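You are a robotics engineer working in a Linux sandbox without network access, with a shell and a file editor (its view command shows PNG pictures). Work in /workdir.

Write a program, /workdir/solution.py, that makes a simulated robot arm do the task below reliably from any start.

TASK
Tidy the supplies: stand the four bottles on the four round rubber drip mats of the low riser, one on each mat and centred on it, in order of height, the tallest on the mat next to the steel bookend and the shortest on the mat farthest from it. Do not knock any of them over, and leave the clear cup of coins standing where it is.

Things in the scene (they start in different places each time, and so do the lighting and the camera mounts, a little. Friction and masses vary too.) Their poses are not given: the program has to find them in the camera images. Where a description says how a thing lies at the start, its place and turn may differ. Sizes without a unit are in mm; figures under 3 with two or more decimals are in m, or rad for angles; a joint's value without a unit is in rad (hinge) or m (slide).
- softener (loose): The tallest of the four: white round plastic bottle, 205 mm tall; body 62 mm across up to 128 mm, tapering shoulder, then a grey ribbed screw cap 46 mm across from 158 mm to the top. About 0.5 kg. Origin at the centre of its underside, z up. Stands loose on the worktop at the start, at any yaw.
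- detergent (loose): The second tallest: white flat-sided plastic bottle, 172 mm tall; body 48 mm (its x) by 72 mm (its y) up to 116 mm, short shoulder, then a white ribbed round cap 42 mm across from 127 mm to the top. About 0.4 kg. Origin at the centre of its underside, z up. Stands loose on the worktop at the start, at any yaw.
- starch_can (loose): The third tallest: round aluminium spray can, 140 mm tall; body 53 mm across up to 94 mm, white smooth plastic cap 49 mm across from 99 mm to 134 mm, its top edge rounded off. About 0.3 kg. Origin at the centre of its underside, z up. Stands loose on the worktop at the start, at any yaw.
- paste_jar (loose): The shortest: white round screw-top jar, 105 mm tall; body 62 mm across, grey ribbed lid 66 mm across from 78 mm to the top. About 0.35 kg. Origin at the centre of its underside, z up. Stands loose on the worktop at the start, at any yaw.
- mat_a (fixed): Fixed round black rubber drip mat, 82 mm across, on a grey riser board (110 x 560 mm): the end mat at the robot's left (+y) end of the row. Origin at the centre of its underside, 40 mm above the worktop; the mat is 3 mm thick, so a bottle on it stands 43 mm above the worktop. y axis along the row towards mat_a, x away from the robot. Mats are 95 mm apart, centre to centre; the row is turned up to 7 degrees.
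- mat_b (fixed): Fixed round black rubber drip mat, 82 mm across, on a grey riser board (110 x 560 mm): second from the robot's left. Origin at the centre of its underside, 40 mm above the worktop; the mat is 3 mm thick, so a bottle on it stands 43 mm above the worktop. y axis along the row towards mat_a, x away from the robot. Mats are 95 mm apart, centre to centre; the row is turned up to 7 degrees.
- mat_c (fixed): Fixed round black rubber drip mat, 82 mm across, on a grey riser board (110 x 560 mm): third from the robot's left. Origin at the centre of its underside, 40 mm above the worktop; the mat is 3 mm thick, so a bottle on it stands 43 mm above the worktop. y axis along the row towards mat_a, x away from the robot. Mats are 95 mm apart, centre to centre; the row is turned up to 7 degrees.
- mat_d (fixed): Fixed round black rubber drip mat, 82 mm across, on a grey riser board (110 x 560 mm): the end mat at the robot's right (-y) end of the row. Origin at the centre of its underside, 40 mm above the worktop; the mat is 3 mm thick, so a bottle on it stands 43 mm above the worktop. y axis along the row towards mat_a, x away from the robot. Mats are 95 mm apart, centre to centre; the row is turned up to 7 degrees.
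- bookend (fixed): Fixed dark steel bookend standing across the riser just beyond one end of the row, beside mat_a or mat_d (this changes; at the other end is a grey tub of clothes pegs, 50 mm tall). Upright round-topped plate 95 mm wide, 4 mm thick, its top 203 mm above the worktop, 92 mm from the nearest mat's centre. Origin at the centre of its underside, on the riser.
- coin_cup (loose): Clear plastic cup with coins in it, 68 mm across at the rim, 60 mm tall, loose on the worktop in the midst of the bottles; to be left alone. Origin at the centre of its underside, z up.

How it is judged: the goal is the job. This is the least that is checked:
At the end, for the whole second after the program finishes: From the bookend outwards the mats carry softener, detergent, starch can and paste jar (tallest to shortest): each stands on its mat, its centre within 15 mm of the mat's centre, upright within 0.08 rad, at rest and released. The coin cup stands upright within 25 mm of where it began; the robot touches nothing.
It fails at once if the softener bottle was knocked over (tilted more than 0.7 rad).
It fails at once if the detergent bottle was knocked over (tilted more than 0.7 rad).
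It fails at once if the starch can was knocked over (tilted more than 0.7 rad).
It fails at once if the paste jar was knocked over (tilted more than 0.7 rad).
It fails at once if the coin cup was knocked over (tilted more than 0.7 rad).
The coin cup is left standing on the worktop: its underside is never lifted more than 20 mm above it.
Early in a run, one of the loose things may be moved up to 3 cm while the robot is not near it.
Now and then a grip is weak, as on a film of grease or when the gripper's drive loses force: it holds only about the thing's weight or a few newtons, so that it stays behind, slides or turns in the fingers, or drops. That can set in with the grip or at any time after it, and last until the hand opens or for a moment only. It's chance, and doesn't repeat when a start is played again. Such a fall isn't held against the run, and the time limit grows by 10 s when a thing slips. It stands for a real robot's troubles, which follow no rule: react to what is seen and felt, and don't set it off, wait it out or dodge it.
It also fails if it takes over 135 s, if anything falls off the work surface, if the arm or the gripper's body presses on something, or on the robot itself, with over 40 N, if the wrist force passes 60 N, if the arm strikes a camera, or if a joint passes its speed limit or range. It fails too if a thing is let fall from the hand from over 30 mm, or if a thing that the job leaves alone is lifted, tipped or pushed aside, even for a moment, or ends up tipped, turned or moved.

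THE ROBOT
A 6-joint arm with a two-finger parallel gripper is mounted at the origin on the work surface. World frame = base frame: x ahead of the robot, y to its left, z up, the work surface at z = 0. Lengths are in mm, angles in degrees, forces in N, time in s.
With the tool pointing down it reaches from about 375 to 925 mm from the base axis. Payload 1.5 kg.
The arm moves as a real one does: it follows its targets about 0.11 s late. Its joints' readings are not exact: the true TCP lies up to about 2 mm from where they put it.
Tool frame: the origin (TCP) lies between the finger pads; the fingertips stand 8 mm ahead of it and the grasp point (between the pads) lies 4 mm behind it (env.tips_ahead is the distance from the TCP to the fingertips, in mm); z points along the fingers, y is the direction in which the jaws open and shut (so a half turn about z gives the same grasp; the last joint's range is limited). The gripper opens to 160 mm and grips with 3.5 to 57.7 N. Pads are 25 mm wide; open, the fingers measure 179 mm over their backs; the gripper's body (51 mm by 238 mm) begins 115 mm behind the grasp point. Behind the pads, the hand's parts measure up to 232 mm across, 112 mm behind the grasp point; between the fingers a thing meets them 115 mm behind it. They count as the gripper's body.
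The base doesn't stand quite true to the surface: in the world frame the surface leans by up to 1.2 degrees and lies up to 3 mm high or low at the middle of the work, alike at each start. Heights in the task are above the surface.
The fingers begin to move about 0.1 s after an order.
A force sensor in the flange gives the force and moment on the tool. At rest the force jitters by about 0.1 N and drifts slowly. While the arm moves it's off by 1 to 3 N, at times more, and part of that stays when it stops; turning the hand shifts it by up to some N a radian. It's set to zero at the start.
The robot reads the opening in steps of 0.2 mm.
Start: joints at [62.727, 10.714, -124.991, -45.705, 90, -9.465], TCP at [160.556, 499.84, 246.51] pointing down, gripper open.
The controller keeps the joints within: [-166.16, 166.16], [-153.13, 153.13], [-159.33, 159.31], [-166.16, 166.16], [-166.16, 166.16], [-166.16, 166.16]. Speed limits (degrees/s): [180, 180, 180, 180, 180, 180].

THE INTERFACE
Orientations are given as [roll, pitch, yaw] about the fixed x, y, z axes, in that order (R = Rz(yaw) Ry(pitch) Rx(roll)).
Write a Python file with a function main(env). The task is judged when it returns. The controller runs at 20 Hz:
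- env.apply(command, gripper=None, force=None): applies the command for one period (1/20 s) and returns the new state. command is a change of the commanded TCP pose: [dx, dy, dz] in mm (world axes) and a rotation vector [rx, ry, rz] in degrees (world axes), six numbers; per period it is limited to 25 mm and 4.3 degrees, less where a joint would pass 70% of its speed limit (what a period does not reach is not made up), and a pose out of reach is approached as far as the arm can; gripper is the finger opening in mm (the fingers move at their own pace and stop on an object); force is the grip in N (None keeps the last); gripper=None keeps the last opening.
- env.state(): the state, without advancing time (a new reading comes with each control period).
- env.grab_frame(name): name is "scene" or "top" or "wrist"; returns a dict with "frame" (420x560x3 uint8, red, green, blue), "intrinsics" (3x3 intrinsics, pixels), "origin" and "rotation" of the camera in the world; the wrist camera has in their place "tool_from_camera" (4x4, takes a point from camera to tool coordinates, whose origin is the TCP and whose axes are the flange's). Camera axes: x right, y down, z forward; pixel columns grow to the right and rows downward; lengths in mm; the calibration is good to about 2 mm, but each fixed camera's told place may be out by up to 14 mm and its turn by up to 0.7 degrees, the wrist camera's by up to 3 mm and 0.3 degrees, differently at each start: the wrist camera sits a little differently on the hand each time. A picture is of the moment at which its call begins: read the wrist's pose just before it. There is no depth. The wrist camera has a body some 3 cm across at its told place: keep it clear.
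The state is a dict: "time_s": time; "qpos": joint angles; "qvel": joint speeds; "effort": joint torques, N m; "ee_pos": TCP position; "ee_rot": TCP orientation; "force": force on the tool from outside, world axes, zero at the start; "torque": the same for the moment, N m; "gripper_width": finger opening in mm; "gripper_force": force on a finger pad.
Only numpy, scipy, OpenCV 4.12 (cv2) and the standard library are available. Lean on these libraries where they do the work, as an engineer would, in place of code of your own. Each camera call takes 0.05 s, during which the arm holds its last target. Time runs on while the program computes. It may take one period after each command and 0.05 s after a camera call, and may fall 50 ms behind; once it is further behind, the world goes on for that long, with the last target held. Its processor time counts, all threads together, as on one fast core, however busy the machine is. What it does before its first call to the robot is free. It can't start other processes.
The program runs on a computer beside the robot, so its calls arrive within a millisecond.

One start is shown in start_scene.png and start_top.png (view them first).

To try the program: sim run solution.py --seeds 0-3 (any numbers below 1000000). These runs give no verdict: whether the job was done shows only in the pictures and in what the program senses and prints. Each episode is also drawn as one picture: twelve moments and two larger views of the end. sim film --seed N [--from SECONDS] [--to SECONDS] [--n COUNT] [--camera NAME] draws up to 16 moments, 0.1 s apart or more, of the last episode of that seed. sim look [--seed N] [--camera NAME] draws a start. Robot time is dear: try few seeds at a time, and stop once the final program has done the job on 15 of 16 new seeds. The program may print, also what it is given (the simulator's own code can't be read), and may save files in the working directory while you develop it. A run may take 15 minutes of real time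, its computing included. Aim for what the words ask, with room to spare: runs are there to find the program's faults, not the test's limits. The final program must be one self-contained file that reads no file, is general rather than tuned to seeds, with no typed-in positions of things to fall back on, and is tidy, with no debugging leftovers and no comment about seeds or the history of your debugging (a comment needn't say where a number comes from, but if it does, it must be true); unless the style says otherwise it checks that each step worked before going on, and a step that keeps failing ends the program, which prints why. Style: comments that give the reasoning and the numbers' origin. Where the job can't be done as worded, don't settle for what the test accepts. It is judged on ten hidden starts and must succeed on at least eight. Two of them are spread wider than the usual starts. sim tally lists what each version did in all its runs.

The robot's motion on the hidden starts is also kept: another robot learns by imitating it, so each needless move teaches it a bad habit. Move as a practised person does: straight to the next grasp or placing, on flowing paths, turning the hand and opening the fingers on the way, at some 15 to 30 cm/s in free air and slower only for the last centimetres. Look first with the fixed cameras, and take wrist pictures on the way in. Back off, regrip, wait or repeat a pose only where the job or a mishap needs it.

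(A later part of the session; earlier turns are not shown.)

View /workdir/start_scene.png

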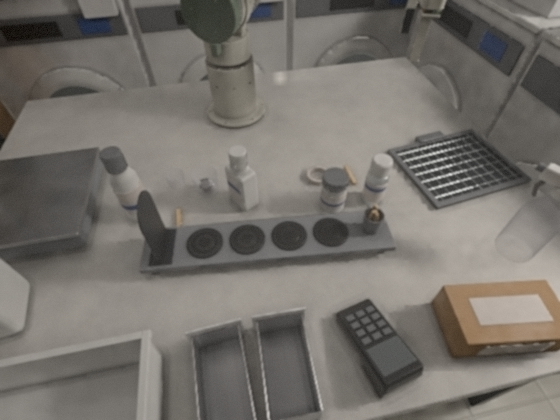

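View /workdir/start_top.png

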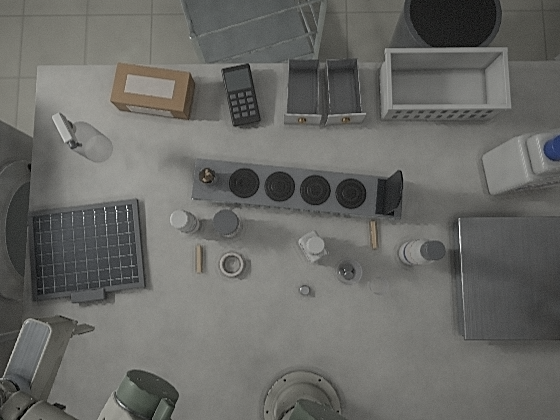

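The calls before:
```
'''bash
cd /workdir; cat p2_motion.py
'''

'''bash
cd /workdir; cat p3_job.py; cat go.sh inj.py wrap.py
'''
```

```text


# ---------------------------------------------------------------------------------------------
# What is known of the scene, kept up to date from the wrist camera
# ---------------------------------------------------------------------------------------------
TOLERANCE = 10      # on a placed bottle's centre: the task's 15 mm less what the camera may be out


class World:
    def __init__(self, env):
        top, scene = View.fixed(env, "top"), View.fixed(env, "scene")
        # Each camera's told pose is off in its own way. Both see the mats, so each is moved
        # half way towards agreeing with the other there.
        rows = [find_row(top), find_row(scene)]
        self.row = Row((rows[0].centre + rows[1].centre) / 2, (rows[0].turn + rows[1].turn) / 2)
        self.surveyed = self.row
        self.row_in_scene = rows[1]
        top.origin += self.row.centre - rows[0].centre
        scene.origin += self.row.centre - rows[1].centre
        self.side = find_bookend_side((top, scene), self.row)
        self.bottles = make_bottles()
        area = bottle_area(self.row)
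        found = assign([candidates(top, scene, bottle, area) for bottle in self.bottles])
        for bottle, (score, base) in zip(self.bottles, found):
            bottle.base = base
            dbg('survey', bottle.name, base, score)  #DBG
        self.mat_rays = []      # (which mat, camera position, where its ray met the mats' plane)

    def mat_of(self, bottle, row=None):
        return (row or self.row).mats[::-self.side][self.bottles.index(bottle)]

    def on_its_mat(self, bottle):
        return not bottle.lost and np.linalg.norm(bottle.base - self.mat_of(bottle)) < TOLERANCE

    def track_mats(self, view):
        """Add the mats that this wrist picture shows, and refit the row to all seen so far."""
        reach = 10 if self.mat_rays else 32
        count = len(self.mat_rays)
        for k, mat in enumerate(self.row.mats):
            if view.in_sight(mat, MAT_RADIUS):
                grid = Grid.around(mat, reach + MAT_RADIUS + 6, 1.5)
                rims = mat_map(view, grid, mat[2])
                i, j = peaks(rims, np.linalg.norm(grid.points(mat[2]) - mat, axis=-1) < reach, 1)
                if len(i) and rims[i[0], j[0]] > 0.7:
                    self.mat_rays.append((k, view.origin, grid.point(i[0], j[0], mat[2])))
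        if len(self.mat_rays) == count:
            return
        which, eyes, hits = map(np.array, zip(*self.mat_rays))

        def misfit(p):
            # In units of the expected error: 1.5 mm for a sighting, 4 mm for the mats' height,
            # 0.5 degrees for the surveyed turn.
            met = eyes + (hits - eyes) * ((p[2] - eyes[:, 2]) / (hits - eyes)[:, 2])[:, None]
            off = (met - Row(p[:3], p[3]).mats[which])[:, :2].ravel() / 1.5
            return np.r_[off, (p[2] - MAT_HEIGHT) / 4, (p[3] - self.surveyed.turn) / np.radians(0.5)]

        fit = optimize.least_squares(misfit, np.r_[self.row.centre, self.row.turn], loss="soft_l1",
                                     x_scale=[1, 1, 1, 0.01], max_nfev=8).x
        for bottle in self.bottles:     # the fixed cameras were as far out for the bottles
            if bottle.seen_at < 0:
                bottle.base = bottle.base + (fit[:3] - self.row.centre) * FLAT
        self.row = Row(fit[:3], fit[3])

    def find_standing(self, view, bottle, near, reach, least=0.45):
        """Look for a bottle standing within `reach` of `near`, at that height, and note it if it
        is there. Returns whether it is."""
        grid = Grid.around(near, reach + bottle.top_radius + 5, 1.0)
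        disc, points = disc_map(view, grid, bottle.top_radius, near[2] + bottle.height), grid.points(near[2])
        supported = self.row.on_riser(points) == (near[2] > MAT_HEIGHT / 2)
        i, j = peaks(disc, supported & (np.linalg.norm(points - near, axis=-1) < reach), 6)
        if not len(i):
            return False
        bases = points[i, j]
        # True tops score 0.5 to 0.95. Of the rest only other caps and the mats' rings reach 0.45.
        scores = disc[i, j] + view.match(outline(bottle, bases, view.origin)) / 2
        # Against the worktop, white tops measure about 0, grey ones -0.4 and the mats -1.
        rings = view.project(circle(bases + bottle.height * UP, 0.7 * bottle.top_radius, 12))
        tones = np.percentile(view.sample(view.light, rings), 80, axis=1) - view.worktop_light
        dbg(view.time, bottle.name, bases[scores.argmax()], bases[scores.argmax()] - near, 'sc', scores[:3], 'tone', tones[:3])  #DBG
        for k in np.argsort(-scores):
            top = bases[k] + bottle.height * UP
            other_cap = any(np.linalg.norm(view.project(b.top) - view.project(top)) < 15
                            for b in self.bottles if b is not bottle)
            if scores[k] > least and tones[k] > (-0.75 if bottle.grey_cap else -0.4) and not other_cap:
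                if not view.in_sight(top, bottle.top_radius - 4):   # half hidden, it fits askew
                    break
                bottle.base, bottle.seen_at = bases[k], view.time
                return True
        return False

    def track_bottle(self, view, bottle):
        if view.in_sight(bottle.top, bottle.top_radius - 4):
            # It may have been nudged by 30 mm, and the survey may be out by nearly as much.
            self.find_standing(view, bottle, bottle.base, 55 if bottle.seen_at < 0 else 38)

    def find_fallen(self, view, bottle, near, reach):
        """The middle and the yaw of the bottle if it lies on the worktop in this picture, or None."""
        def allowed(points):
            pixels = view.project(points)
            return ((pixels > 30) & (pixels < (530, 350))).all(-1) & ~self.row.on_riser(points, 15)

        score, middle, yaw = find_lying(view, bottle, near, reach, allowed)
        dbg(view.time, 'lying', bottle.name, score, middle, yaw)  #DBG
        # Lying bottles in plain view score 0.55 to 0.8, other things seldom over 0.5.
        return (middle, yaw) if score > 0.53 else None

    def seen_in_place(self, scene, bottle):
        """Whether a picture from the scene camera shows the bottle standing on its mat."""
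        base = best_shift(scene, bottle, self.mat_of(bottle, self.row_in_scene)[None], 16, 2)
        match = scene.match(outline(bottle, base, scene.origin))[0]
        dbg('FINAL', bottle.name, match, base[0] - self.mat_of(bottle, self.row_in_scene))  #DBG
        return match > 0.2

    def obstacles(self, but=None):
        """Upright cylinders to keep clear of, one to a line: x, y, radius, top, berth wanted."""
        end = self.side * END_OFFSET * self.row.along
        plate = np.linspace(-1, 1, 6) * (BOOKEND_WIDTH / 2 - 6)
        things = [(*(self.row.centre + end + s * self.row.across)[:2], 9, BOOKEND_TOP, 30)
                  for s in plate]
        things.append((*(self.row.centre - end)[:2], 35, 115, 25))    # the tub, pegs sticking out
        for b in self.bottles:
            if b is not but:    # one on the worktop may be nudged by 30 mm at any early moment
                things.append((*b.base[:2], b.girth, b.base[2] + b.height, 25 if b.placed else 45))
        return np.array(things)


# ---------------------------------------------------------------------------------------------
# Paths
# ---------------------------------------------------------------------------------------------
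PERIOD = 0.05
START_TCP, START_YAW = np.array([160.556, 499.84, 246.51]), 62.727 + 9.465      # joint 1 - joint 6
INNER_REACH = 390       # the arm folds in to about 375 mm from its axis
FREE_SPEED, CARRY_SPEED = 280, 190      # mm/s
# The arm is stiff: a bottle landing at 100 mm/s pressed with 45 N before the arm could stop.
LOWER_SPEED, TOUCH_SPEED = 70, 28
ACCELERATION = 700      # mm/s^2: a hanging bottle feels under a tenth of its weight sideways
TURN_SPEED = 55         # degrees/s: a step and a half stays under the 4.3 degrees a period allowed
CARRY_HEIGHT = CUP_HEIGHT + 22      # of a carried bottle's underside: over the cup and the clutter


def hand_parts(opening, load=None):
    """The hand from above, as bars along the jaws' direction. One to a line: offset towards the
    camera, half length, radius, height of its underside over the TCP."""
    parts = [(0, opening / 2 + 2, 15, -TIPS_AHEAD),     # fingers: 25 mm wide, 9.5 mm thick
             (0, 108, 28, 116),                         # body: 51 by 238 mm
             (78, 0, 25, 170)]                          # wrist camera
    if load is not None:
        parts.append((0, 0, load.girth, -TIPS_AHEAD - load.tips_at))
    return np.array(parts)


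def gaps(points, yaws, parts, things):
    """The hand's least clearance from each thing over the poses. Heights are known about twice as
    well as places, so clearance above a thing counts double."""
    rel = things[:, :2] @ [1, 1j] - (points[:, :2] @ [1, 1j])[:, None]
    rel = (rel * np.exp(-1j * np.radians(yaws))[:, None])[..., None]
    offset, half, radius, underside = parts.T
    beside = (np.hypot(rel.real - offset, np.maximum(np.abs(rel.imag) - half, 0))
              - radius - things[:, 2, None])
    above = points[:, 2, None, None] + underside - things[:, 3, None]
    return np.maximum(beside, 2 * above).min(axis=(0, 2))


def crowding(points, yaws, parts, things):
    """By how much the hand cuts into the things' berths. The last 12 mm are what the errors of
    sight and tracking may use up, so they cost tenfold."""
    gap = gaps(points, yaws, parts, things)
    return (np.maximum(things[:, 4] - gap, 0) + 10 * np.maximum(12 - gap, 0)).sum()


def within_wrist_range(point, yaws):
    """Joint 6 is within about 13 degrees of the point's bearing less the yaw, and ends at 166.
    Yaws are also kept where they stay in range for every bearing of the work."""
    return yaws[(np.abs(yaws - np.degrees(np.arctan2(point[1], point[0]))) < 145) & (np.abs(yaws) < 100)]


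def choose_yaw(point, yaw, parts, things):
    """The least turn from `yaw` that leaves the hand room at `point`."""
    return min(within_wrist_range(point, yaw + np.arange(-90, 91, 5.0)),
               key=lambda y: 4 * crowding(point[None], np.array([y]), parts, things) + abs(y - yaw))


def bezier(controls, n):
    t = np.linspace(0, 1, n)[:, None, None]
    points = np.array(controls)[None]
    while points.shape[1] > 1:
        points = (1 - t) * points[:, :-1] + t * points[:, 1:]
    return points[:, 0]


def arch(start, goal, heights, drop, bows):
    """Up from `start`, across and down to `goal` in one curve. `heights` are those of the crossing's
    two ends, `drop` is the stretch over the goal that must be plumb, and `bows` bend it sideways.
    Returns the points and how far through the crossing each is, from 0 to 1."""
    a, b = np.r_[start[:2], heights[0]], np.r_[goal[:2], heights[1]]
    side = np.cross(UP, b - a)
    side /= np.linalg.norm(side) + 1e-9
    across = bezier([a, a + (b - a) / 3 + bows[0] * side, b + (a - b) / 3 + bows[1] * side, b], 41)
    run = np.r_[0, np.cumsum(np.linalg.norm(np.diff(across, axis=0), axis=1))] + 1e-9 * np.arange(41)
    corner = min(60, 0.45 * run[-1])
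    stops = np.linspace(corner, run[-1] - corner, 24)
    middle = np.stack([np.interp(stops, run, across[:, k]) for k in range(3)], axis=1)
    leave = a - np.clip(a[2] - start[2], 0, 40) * UP
    enter = b - np.clip(b[2] - goal[2] - drop, 0, 60) * UP
    points = np.vstack([np.linspace(start, leave, 4), bezier([leave, a, middle[0]], 10), middle,
                        bezier([middle[-1], b, enter], 10), np.linspace(enter, goal, 6)])
    done = np.r_[0, np.cumsum(np.linalg.norm(np.diff(points[:, :2], axis=0), axis=1))]
    return points, done / max(done[-1], 1e-9)


def plan_path(start, goal, yaws, heights, drop, parts, things):
    """The cheapest arch, as rows of x, y, z, yaw. Going round is preferred to going over, since
    a bottle that slips from low down is likely to stay standing."""
    bends = [(i, j) for i, j in itertools.product((0, 60, -60, 130, -130, 220, -220), repeat=2)
             if i * j >= 0]
    inner = min(INNER_REACH, np.hypot(*start[:2]), np.hypot(*goal[:2]))
    best_cost, best = np.inf, None
    for extra, bows in itertools.product((0, 30, 65, 105, 150), bends):
        if np.linalg.norm((goal - start)[:2]) + 3 * extra > best_cost:
            break
        points, done = arch(start, goal, np.add(heights, extra), drop, bows)
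        yaw = yaws[0] + (yaws[1] - yaws[0]) * done ** 2 * (3 - 2 * done)
        cost = (np.linalg.norm(np.diff(points, axis=0), axis=1).sum() + 3 * extra
                + 50 * max(inner - np.hypot(points[:, 0], points[:, 1]).min(), 0))
        if cost < best_cost:
            # The plumb stretches at the ends are the same for every arch, and don't count.
            open_air = np.all([np.linalg.norm((points - end)[:, :2], axis=1) > 6
                               for end in (start, goal)], axis=0)
            if open_air.any():
                cost += 8 * crowding(points[open_air], yaw[open_air], parts, things)
        if cost < best_cost:
            best_cost, best = cost, np.column_stack([points, yaw])
    return best


def schedule(path, top_speed, creep=0):
    """Time a path within the limits of speed, turning and acceleration; its last `creep` mm are
    taken at TOUCH_SPEED, and the 25 mm before at LOWER_SPEED. Returns the times and the poses."""
    steps = np.diff(path, axis=0) * [1, 1, 1, top_speed / TURN_SPEED]
    run = np.r_[0, np.cumsum(np.linalg.norm(steps, axis=1) + 1e-9)]
    s, ds = np.linspace(0, run[-1], int(run[-1] / 2) + 3, retstep=True)
    poses = np.stack([np.interp(s, run, column) for column in path.T], axis=1)
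    bend = ndimage.gaussian_filter1d(np.gradient(np.gradient(poses[:, :3], ds, axis=0), ds, axis=0),
                                     4, axis=0)
    limit = np.minimum(top_speed ** 2, ACCELERATION / (np.linalg.norm(bend, axis=1) + 1e-9))
    if creep:
        limit = np.minimum(limit, np.where(s > s[-1] - creep - 25, LOWER_SPEED ** 2, np.inf))
        limit[s > s[-1] - creep] = TOUCH_SPEED ** 2
    limit[[0, -1]] = 0
    ramp = 2 * ACCELERATION * s     # the squared speed may change by this much along the way
    limit = np.minimum.accumulate(limit - ramp) + ramp
    limit = np.minimum.accumulate((limit + ramp)[::-1])[::-1] - ramp
    speed = np.sqrt(np.maximum(limit, 0))
    when = np.r_[0, np.cumsum(2 * ds / (speed[1:] + speed[:-1] + 1e-6))]
    # Sudden changes of acceleration throw the arm some mm off its path, so they are smoothed.
    times = np.arange(-0.1, when[-1] + 0.11, 0.01)
    poses = np.stack([np.interp(times, when, column) for column in poses.T], axis=1)
    return times - times[0], ndimage.uniform_filter1d(poses, 20, axis=0, mode="nearest")
```

```text


# ---------------------------------------------------------------------------------------------
# The arm
# ---------------------------------------------------------------------------------------------
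GRIP_FORCE = 38     # at 25 N a jolt can pivot the softener on its cap
FULL_GRIP = 57      # the gripper's utmost, for a bottle that starts to slip
HINGE_GRIP = 6      # lifts one end of a lying bottle, yet lets it turn between the pads
LIGHT_GRIP = 18     # for setting down: the pads give way before the wrist feels its limit of 60 N
BUMP_FORCE = 20     # well over the 10 N by which the reading can jump in free motion


class Bump(Mishap):
    """The hand, or what it holds, met something."""


class Arm:
    """Moves the hand, pointing down, through poses x, y, z, yaw."""

    def __init__(self, env):
        self.env, self.state = env, env.state()
        # Commands are changes to the commanded pose, which starts as the task says. The first
        # reading lies some mm from it, until the arm moves.
        self.target, self.step = np.r_[START_TCP, START_YAW], np.zeros(4)
        self.opening, self.squeeze = 160, GRIP_FORCE
        self.forces = deque([np.array(self.state["force"])], maxlen=10)
        self.shot, self.looked_at = env.grab_frame("wrist"), -np.inf

    @property
    def time(self):
        return self.state["time_s"]

    @property
    def position(self):
        return np.array(self.state["ee_pos"])

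    @property
    def width(self):
        return self.state["gripper_width"]

    @property
    def camera(self):
        return WristCamera(self.shot, self.state)

    @property
    def push(self):
        """The force just now less that of the last half second, which takes out drift and load."""
        return self.forces[-1] - np.median(self.forces, axis=0)

    def command(self, pose):
        step = pose - self.target
        self.step = step / max(1, np.linalg.norm(step[:3]) / 24, abs(step[3]) / 4.2)
        self.state = self.env.apply(np.r_[self.step[:3], 0, 0, self.step[3]], self.opening, self.squeeze)
        self.target = self.target + self.step
        self.forces.append(np.array(self.state["force"]))

    def wait(self, seconds, until=lambda: False):
        """Hold still for `seconds`, or `until` something is so."""
        for _ in range(round(seconds / PERIOD)):
            if until():
                break
            self.command(self.target)

    def brake(self):
        for share in (0.7, 0.6, 0.4, 0):
            self.command(self.target + share * self.step)

    def look(self):
        self.state = self.env.state()
        self.shot, self.looked_at = self.env.grab_frame("wrist"), self.time
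        return WristView(self.shot, self.state)

    def follow(self, path, speed, creep=0, shift=None, wants_picture=None):
        """Run along a path, yielding after each period: a picture if `wants_picture()`, else None.
        `shift()` is how far the goal has moved since the path was planned; it is eased in."""
        times, poses = schedule(path, speed, creep)
        t, offset, rate = 0.0, np.zeros(3), np.zeros(3)
        while True:
            wanted = shift() if shift else offset
            if t >= times[-1] and np.linalg.norm(wanted - offset) < 1.5:
                return
            # Critically damped, at 8 rad/s.
            rate += np.clip(64 * (wanted - offset) - 16 * rate, -ACCELERATION, ACCELERATION) * PERIOD
            offset = offset + rate * PERIOD
            # A picture holds the target for a second period, so the steps either side are longer.
            picture = wants_picture is not None and wants_picture()
            t += PERIOD * (1.5 if picture else 1)
            self.command(np.array([np.interp(t, times, column) for column in poses.T]) + np.r_[offset, 0])
            t += PERIOD / 2 * picture
            yield self.look() if picture else None
            if np.linalg.norm(self.push) > BUMP_FORCE:
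                self.command(np.r_[self.position, self.target[3]])
                raise Bump("the hand met something")

    def path_through(self, *points):
        """Straight lines from here through the points, keeping the yaw."""
        return np.array([self.target] + [np.r_[point, self.target[3]] for point in points])

    def run(self, path, creep=0):
        for _ in self.follow(path, FREE_SPEED, creep):
            pass

    def rise_to(self, z):
        if z > self.target[2]:
            self.run(self.path_through(np.r_[self.target[:2], z]))

    def close(self, force=GRIP_FORCE):
        self.opening, self.squeeze = 0, force
        self.wait(1.2, lambda: self.state["gripper_force"] > 0.8 * force)

    def open(self, opening):
        """Let go; the fingers finish opening while the arm moves on."""
        self.opening, free = opening, min(self.width + 12, opening - 2)
        self.wait(1.0, lambda: self.width > free)

    def touching(self):
        """Whether what is being lowered has come to stand. If so, the arm stops there."""
        # The hanging weight, 3 N or more, goes first. Above a creep the reading is too rough for that.
        creeping = np.linalg.norm(self.step[:3]) < 1.3 * TOUCH_SPEED * PERIOD and self.time - self.looked_at > 0.2
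        if self.push[2] < (3.5 if creeping else 10):
            return False
        # A jolt is over a period later, while a contact pressed by 1 mm is still felt.
        self.command(np.r_[self.target[:2], max(self.position[2] - 1, self.target[2]), self.target[3]])
        return self.push[2] > 2


# ---------------------------------------------------------------------------------------------
# The job
# ---------------------------------------------------------------------------------------------
LEAN = np.tan(np.radians(1.2))      # of the worktop, at most
SPARE_OPENING = 44  # over a cap's width on the way in: 22 mm either side
ATTEMPTS = 6        # for each bottle
LOOKOUT = 310       # TCP height for searching: well over the softener on its mat, at 248 mm


@dataclass
class Hold:
    """How a bottle sits in the fingers."""
    width: float
    ahead: float        # of its axis from the TCP, along the pads towards the camera
    origin: np.ndarray  # the TCP when the fingers closed
    level: float        # what it stood on then: 0 or MAT_HEIGHT
    slid: float = 0.0


def slide_seen(view, bottle, hold):
    """How far the bottle has slid down through the fingers, from where its top now appears."""
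    top = view.tcp + view.hand @ [hold.ahead, 0, bottle.tips_at + TIPS_AHEAD - bottle.height]
    grid = Grid.around(top, bottle.top_radius + 7, 1.0)
    on_axis = np.linalg.norm(grid.points(top[2]) - top, axis=-1) < 2.5
    slides = np.arange(0, bottle.height - bottle.tips_at, 5.0)
    scores = np.array([disc_map(view, grid, bottle.top_radius, top[2] - s)[on_axis].max() for s in slides])
    dbg(view.time, 'slide', slides[scores.argmax()], scores)  #DBG
    # The best fit wanders by up to 6 mm with no slide at all, so it must clearly beat those.
    return slides[scores.argmax()] if scores.max() > max(scores[:2].max() + 0.1, 0.2) else hold.slid


class Job:
    def __init__(self, env):
        self.env, self.arm, self.world = env, Arm(env), World(env)
        self.hold = None        # set while the fingers hold a bottle
        self.clear = 0.0        # the TCP height that frees the fingers from what they are round
        self.chores = deque()   # work on pictures, done a piece each period so the arm never stalls

    def study(self, view, bottle):
        """Queue the work on a picture taken while dealing with `bottle`."""
        if view:
            self.chores.append(partial(self.world.track_mats, view))
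            self.chores.extend(partial(self.world.track_bottle, view, other)
                               for other in self.world.bottles if other is not bottle and not other.placed
                               and view.in_sight(other.top, other.cap[0]))
        elif self.chores:
            self.chores.popleft()()

    def mats_wanted(self, sightings):
        """Whether the mats have been seen fewer times than that, and a picture now would show one."""
        return (len(self.world.mat_rays) < sightings and self.arm.time - self.arm.looked_at > 0.4
                and any(self.arm.camera.in_sight(mat, MAT_RADIUS) for mat in self.world.row.mats))

    def reach(self, bottle):
        """Bring the open fingers down round the cap, steering by wrist pictures on the way."""
        arm, world = self.arm, self.world
        opening = 2 * bottle.cap[0] + SPARE_OPENING
        planned, over = bottle.grip_point, bottle.top[2] + TIPS_AHEAD   # the tips level with its top

        def distance():
            return np.linalg.norm((bottle.base - arm.target[:3])[:2])

        def wants_picture():
            return arm.target[2] > over + 10 and (self.mats_wanted(10) or (
                distance() < 160 and arm.time - arm.looked_at > 0.12 and arm.time - bottle.seen_at > 0.4
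                and arm.camera.in_sight(bottle.top, bottle.cap[0])))

        if distance() < 20 and arm.target[2] < over - 5:    # still round it, after a mishap
            return
        parts, things = hand_parts(opening), world.obstacles(but=bottle)
        yaw = choose_yaw(planned, arm.target[3], parts, things)
        # It comes in 55 mm over the top, which leaves time to see it and correct the aim.
        leave = max(self.clear, arm.target[2])
        arrive = over + 55 if distance() > 50 else np.clip(leave, over + 15, over + 55)
        path = plan_path(arm.target[:3], planned, (arm.target[3], yaw), (leave, arrive),
                         over + 12 - planned[2], parts, things)

        def room():
            return gaps(bottle.grip_point[None], np.array([yaw]), parts, world.obstacles(but=bottle)).min()

        planned_room = room()
        dbg(arm.time, 'room', bottle.name, planned_room)  #DBG
        for view in arm.follow(path, FREE_SPEED, 0, lambda: bottle.grip_point - planned, wants_picture):
            if view:
                world.track_bottle(view, bottle)
            self.study(view, bottle)
            if arm.position[2] > self.clear - 25:
                arm.opening, self.clear = opening, 0.0
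            # The fingers go down past the top only if it was seen a moment ago, between them, and no
            # neighbour has turned out to be in their way.
            if not self.clear and arm.step[2] < 0 and over + 8 < arm.target[2] < over + 28 and distance() < 60:
                if room() < min(5, planned_room - 10):
                    arm.brake()
                    raise Mishap("a neighbour is nearer than it was")
                if arm.time - bottle.seen_at > 1.5 or distance() > 16:
                    dbg(arm.time, 'GATE', distance(), arm.time - bottle.seen_at)  #DBG
                    arm.brake()
                    if not world.find_standing(arm.look(), bottle, bottle.base, 60):
                        bottle.lost = True
                        raise Mishap("it is not where it was seen")
                    arm.run(arm.path_through(np.r_[bottle.base[:2], over + 12], bottle.grip_point))
                    break
        self.clear = over + 30

    def holds_cap(self, bottle):
        """On the caps the opening reads 0 to 3 mm under their given size."""
        return abs(self.arm.width + 1.5 - 2 * bottle.cap[0]) < 3.5

    def grip(self, bottle):
        """Close on the cap, and check by sight and by the opening that it sits well."""
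        arm, world, opening = self.arm, self.world, self.arm.opening
        # It may have been nudged at the last moment. So close to the fingers and in their shade,
        # its top matches less well than from afar.
        if not world.find_standing(arm.look(), bottle, bottle.base, 38, 0.35):
            dbg(arm.time, 'UNSEEN before grip')  #DBG
        if np.linalg.norm(bottle.grip_point - arm.target[:3]) > 5:
            dbg(arm.time, 'SHIFT', bottle.grip_point - arm.target[:3])  #DBG
            arm.run(arm.path_through(bottle.grip_point))
        arm.close()
        if not world.find_standing(arm.look(), bottle, bottle.base, 30, 0.3):
            dbg(arm.time, 'UNSEEN after grip')  #DBG
        ahead = (bottle.base - arm.position) @ heading(arm.target[3])
        dbg(arm.time, 'gripped', bottle.name, arm.width, arm.state['gripper_force'], ahead, arm.target[3])  #DBG
        if not self.holds_cap(bottle) or abs(ahead) > 8:    # the pads reach 12.5 mm either way
            arm.open(opening)
            bottle.lost = True
            raise Mishap("the cap is not well between the pads")
        self.hold = Hold(arm.width, ahead, arm.position, MAT_HEIGHT * (bottle.base[2] > MAT_HEIGHT / 2))

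    def check_held(self, bottle):
        if self.arm.width < self.hold.width - 6:
            self.hold, bottle.base, bottle.lost = None, self.arm.position * FLAT, True
            self.arm.opening = 2 * bottle.cap[0] + SPARE_OPENING
            self.arm.brake()
            raise Mishap("it slipped out of the fingers")

    def let_go(self, bottle, base, settle=0.0):
        """Open the fingers on a bottle that should now stand at `base`, and see that it does."""
        self.arm.open(2 * bottle.cap[0] + 28)
        self.arm.wait(settle)
        self.hold, bottle.base = None, base
        self.clear = bottle.top[2] + TIPS_AHEAD + 30
        if not self.world.find_standing(self.arm.look(), bottle, base, 35, 0.35):
            bottle.lost = True
            raise Mishap("it is not seen standing where it was set down")

    def put_back(self, bottle):
        """Lower a bottle that is slipping to where it stood, for a fresh grip."""
        arm = self.arm
        arm.brake()
        above = np.r_[self.hold.origin[:2], min(arm.target[2], self.hold.origin[2] + self.hold.slid + 8)]
        for _ in arm.follow(arm.path_through(above, self.hold.origin), LOWER_SPEED, self.hold.slid + 8):
            self.check_held(bottle)
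            if arm.touching():
                break
        self.let_go(bottle, bottle.base)

    def carry(self, bottle):
        """Take the gripped bottle to its mat and lower it until it is felt to stand."""
        arm, world, hold = self.arm, self.world, self.hold
        standing = hold.origin[2] - hold.level      # the TCP's height with it on the worktop
        things = world.obstacles(but=bottle)
        yaw = choose_yaw(world.mat_of(bottle) * FLAT + (standing + MAT_HEIGHT) * UP, arm.target[3],
                         hand_parts(2 * bottle.cap[0] + 28), things)

        def rest():
            """Where the TCP is when the bottle stands in the middle of its mat."""
            return (world.mat_of(bottle) * FLAT - hold.ahead * heading(yaw)
                    + (standing + MAT_HEIGHT + hold.slid) * UP)

        def distance(point):
            return np.linalg.norm((point - arm.position)[:2])

        # The worktop's lean makes it land early or late, so it creeps over that much and 3 mm more.
        planned, way = rest(), np.linalg.norm((rest() - hold.origin)[:2])
        doubt = 3 + LEAN * way
        height = planned[2] + 15 if way < 40 else standing + hold.slid + CARRY_HEIGHT
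        path = plan_path(arm.target[:3], planned, (arm.target[3], yaw), (max(height, arm.target[2]), height),
                         doubt + 3, hand_parts(hold.width, bottle), things)
        path = np.vstack([path, path[-1] - [0, 0, doubt + 8, 0]])

        # Each picture jolts the bottle a little, so there are few: as it leaves the ground, before
        # it comes over the riser, and when its weight jumps as it does in a slide.
        due = [lambda: arm.position[2] > hold.origin[2] + 10, lambda: distance(rest()) < 130]

        def wants_picture():
            if arm.time - arm.looked_at < 0.3 or distance(rest()) < 12 and arm.step[2] < 0:
                return False
            if due and due[0]():
                return bool(due.pop(0))
            return self.mats_wanted(6) or distance(hold.origin) > 25 and abs(arm.push[2]) > 3.5

        for view in arm.follow(path, CARRY_SPEED, 2 * doubt + 10, lambda: rest() - planned, wants_picture):
            self.check_held(bottle)
            if view:
                hold.slid = slide_seen(view, bottle, hold)
            self.study(view, bottle)
            if distance(rest()) < 12 and arm.step[2] < 0:
                if arm.squeeze < FULL_GRIP:
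                    arm.squeeze = LIGHT_GRIP
                if arm.touching():
                    break
            elif arm.squeeze == GRIP_FORCE and (hold.slid or arm.state["gripper_force"] < 0.8 * GRIP_FORCE):
                dbg(arm.time, 'WEAK', hold.slid, arm.state['gripper_force'], distance(hold.origin))  #DBG
                arm.squeeze = FULL_GRIP
                if distance(hold.origin) < 15 < way:
                    self.put_back(bottle)
                    raise Mishap("the grip was weak")
                # Further on, the mat is the nearest place known to be clear, so the carry goes on.
                due.insert(0, lambda: True)
        else:
            # A weak grip slides on the cap before a push is felt. The path ends below where the mat
            # can be, so the bottle stands there all the same; let_go checks that it does.
            dbg('NO TOUCH')  #DBG
        dbg(arm.time, 'touch', bottle.name, arm.position - rest(), doubt, rest(), arm.push, arm.width, arm.state['gripper_force'])  #DBG
        self.let_go(bottle, world.mat_of(bottle))
        dbg(arm.time, 'PLACED', bottle.name, bottle.base - world.mat_of(bottle))  #DBG

    def look_down_on(self, point, yaw=None):
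        """Take a picture from high up with `point` in the clear part of it, ahead of the fingers."""
        arm = self.arm
        yaw = np.clip(arm.target[3], -80, 80) if yaw is None else yaw
        spot = point * FLAT - 40 * heading(yaw)
        # Far enough out that straight moves between such spots stay within reach.
        spot = np.clip(spot, [INNER_REACH + 10, -400, LOOKOUT], [720, 450, LOOKOUT])
        arm.rise_to(LOOKOUT)
        arm.opening, self.clear = 160, 0.0
        arm.run(np.array([arm.target, np.r_[spot, yaw]]))
        arm.wait(0.2)
        return arm.look()

    def search(self, bottle):
        """Find a lost bottle, and stand it up if it has fallen."""
        arm, world, near = self.arm, self.world, bottle.base * FLAT

        def standing(view, point, reach):
            return any(world.find_standing(view, bottle, point + z * UP, reach) for z in (0, MAT_HEIGHT))

        arm.wait(0.3)       # for the fingers to open and the bottle to settle
        if standing(arm.look(), near, 45):
            return
        # A picture covers some 400 mm. A round bottle may have rolled farther than that.
        for aside in ((0, 0), (-150, 0), (0, 250), (0, -250)):
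            point = near + [*aside, 0]
            view = self.look_down_on(point)
            # A low round thing, like the roll of tape, can pass for a cap from one place but not two.
            if standing(view, point, 180) and world.find_standing(
                    self.look_down_on(bottle.base - 60 * heading(arm.target[3])), bottle, bottle.base, 7):
                return
            fallen = world.find_fallen(view, bottle, point, 200)
            if fallen:
                self.stand_up(bottle, *fallen)
                return
        raise Failure(f"the {bottle.name} can't be found")

    def stand_up(self, bottle, middle, direction):
        """Pinch a lying bottle's cap lightly, as a hinge, and swing it upright about its foot."""
        arm, world = self.arm, self.world
        yaws = within_wrist_range(middle, direction + 180 * np.arange(-3, 2))
        yaw = min(yaws, key=lambda y: abs(y - arm.target[3]))
        fallen = world.find_fallen(self.look_down_on(middle, yaw), bottle, middle, 40)
        if not fallen or np.linalg.norm(fallen[0] - middle) > 8:
            bottle.base = middle * FLAT
            raise Mishap("it has not come to rest")
        middle, direction = fallen
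        yaw += (direction - yaw + 90) % 180 - 90
        # The pads pinch the middle of the cap 5 mm behind the TCP, so the tips pass its axis by 13.
        pinch, opening = np.mean(bottle.cap[1:]), 2 * bottle.cap[0] + 20
        cap = middle + (pinch - bottle.height / 2) * heading(direction) - 5 * UP
        room = gaps(cap[None], np.array([yaw]), hand_parts(opening), world.obstacles(but=bottle)).min()
        dbg(arm.time, 'STAND', cap, yaw, room)  #DBG
        if room < 3 or np.linalg.norm(cap[:2]) < INNER_REACH - 15:
            raise Failure(f"the {bottle.name} has fallen where the hand can't get at its cap")
        arm.opening, bottle.base = opening, middle * FLAT
        arm.run(np.array([arm.target, np.r_[cap[:2], LOOKOUT - 30, yaw], np.r_[cap, yaw]]), creep=20)
        arm.close(HINGE_GRIP)
        if not self.holds_cap(bottle):
            arm.open(opening)
            raise Mishap("the fingers missed its cap")
        # The cap goes round the foot's lower edge, 3 mm short so that the foot stays pressed down.
        # Over the first 40 degrees the foot is drawn along, to end where the body lay, which is clear.
        tilt, lift = np.linspace(0, np.pi / 2, 19)[:, None], middle[2]
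        foot = (middle - bottle.height / 2 * heading(direction)) * FLAT
        along = ((pinch - 3) * np.cos(tilt) - lift * np.sin(tilt)
                 + 2 * lift * np.minimum(tilt / np.radians(40), 1))
        swing = foot + along * heading(direction) + ((pinch - 3) * np.sin(tilt) + lift * np.cos(tilt) - 5) * UP
        self.hold = Hold(arm.width, 0, swing[-1], 0)
        for _ in arm.follow(arm.path_through(*swing[1:]), 100):
            self.check_held(bottle)
        self.let_go(bottle, swing[-1] * FLAT, settle=0.6)

    def put_away(self, bottle):
        for _ in range(ATTEMPTS):
            try:
                if bottle.lost:
                    self.search(bottle)
                    bottle.lost = False
                if not self.hold and not self.world.on_its_mat(bottle):
                    self.reach(bottle)
                    self.grip(bottle)
                if self.hold:
                    self.carry(bottle)
                if not self.world.on_its_mat(bottle):
                    raise Mishap("it stands off the middle of its mat")
                bottle.placed = True
                return
            except Mishap as mishap:
                print(f"{self.arm.time:.1f} s, {bottle.name}: {mishap}")
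                self.chores.clear()
                if isinstance(mishap, Bump):
                    self.arm.rise_to(self.arm.target[2] + 40)
                    bottle.lost = not self.hold
        raise Failure(f"the {bottle.name} could not be put away in {ATTEMPTS} tries")

    def order(self):
        """Tallest first, since the hand then has most room over those that remain. But a thing may
        be nudged early on unless the hand is down beside it, which it is not on a tall bottle's cap;
        so the job opens with the can or the jar, whichever is handier."""
        arm, world = self.arm, self.world

        def effort(bottle):
            point, things = bottle.grip_point, world.obstacles(but=bottle)
            parts = hand_parts(2 * bottle.cap[0] + SPARE_OPENING)
            yaw = choose_yaw(point, arm.target[3], parts, things)
            return np.linalg.norm(point - arm.position) + 10 * crowding(point[None], np.array([yaw]), parts, things)

        first = min(world.bottles[2:], key=effort)
        return [first] + [bottle for bottle in world.bottles if bottle is not first]

    def run(self):
        waiting = self.order()
        for _ in range(2):
            for bottle in waiting:
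                self.put_away(bottle)
            self.arm.rise_to(self.clear + 10)
            # The last one has just been seen from the wrist; the others may have been knocked since.
            scene = View.fixed(self.env, "scene")
            waiting = [b for b in self.world.bottles
                       if b is not waiting[-1] and not self.world.seen_in_place(scene, b)]
            if not waiting:
                print("All four bottles stand on their mats.")
                print([np.round((b.base - self.world.mat_of(b))[:2], 1).tolist() for b in self.world.bottles])  #DBG
                return
            for bottle in waiting:
                bottle.lost, bottle.placed = True, False
        raise Failure(f"the scene camera doesn't show the {waiting[0].name} on its mat")


def main(env):
    try:
        Job(env).run()
    except (Failure, Mishap) as reason:
        print(f"Stopped: {reason}")
#!/bin/bash
# build the logging variant and run it
cd /workdir; cat p1_vision.py p1b.py p2_motion.py p3_job.py wrap.py $EXTRA > dev.py
sim run dev.py --seeds $1 > run.log; cat run.log | grep -v -e KEY -e printed: -e drawn
python3 - <<'P'
import re,os,pickle
for s,k in re.findall(r'seed (\d+): .*?KEY (\d+)',open('run.log').read(),re.S):
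    if not os.path.exists(f'data/r_{k}.pkl'): print('no dump',s); continue
    os.rename(f'data/r_{k}.pkl',f'data/run{s}.pkl'); open(f'data/run{s}.txt','w').write('\n'.join(pickle.load(open(f'data/run{s}.pkl','rb'))['log'])+'\n')
P

_apply = _Env.apply
def _inj(s, c, g=None, f=None):
    st = s.e.state()
    if not hasattr(s, 'n'):
        r = np.random.default_rng(int(s.k) + SALT); s.n = 0; s.org = None; s.left = 0
        s.plan = PLAN(r); print('inject', s.plan)
    if g == 0 and st["gripper_force"] > 25 and s.org is None: s.org = np.array(st['ee_pos']); s.n += 1
    if g and s.left == 0: s.org = None
    if s.org is not None and s.n in s.plan and np.linalg.norm(np.array(st['ee_pos']) - s.org) > s.plan[s.n]:
        del s.plan[s.n]; s.left = 5; s.w = st['gripper_width']; dbg(st['time_s'], 'INJECT')
    if s.left: s.left -= 1; g = s.w + 3
    return _apply(s, c, g, f)
_Env.apply = _inj
SALT = 0
def PLAN(r):
    return {1: 100, 4: 110}

import pickle as _pk, traceback as _tb
np.set_printoptions(precision=2, suppress=True, linewidth=200)
_LOG = []
def dbg(*a):
    _LOG.append(' '.join('%.2f' % x if isinstance(x, (float, np.floating)) else str(x) for x in a))
class _Env:
    def __init__(s, e): s.e = e; s.steps = []; s.shots = []; s.tips_ahead = e.tips_ahead
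    def state(s): return s.e.state()
    def apply(s, c, g=None, f=None):
        r = s.e.apply(c, g, f); s.steps.append((np.array(c), g, r)); return r
    def grab_frame(s, n):
        st = s.e.state(); r = s.e.grab_frame(n); s.shots.append((n, st, r))
        if n == 'top' and not hasattr(s, 'k'): s.k = '%d' % int(r['origin'][0] * 1000); print('KEY', s.k)
        return r
_main = main
def main(env):
    e = _Env(env)
    try: _main(e)
    except BaseException: print(_tb.format_exc()[-600:])
    try:
        for n in ('top', 'scene'): e.grab_frame(n)
    except BaseException: pass
    _pk.dump(dict(steps=e.steps, shots=e.shots, log=_LOG), open('data/r_%s.pkl' % e.k, 'wb'))
```

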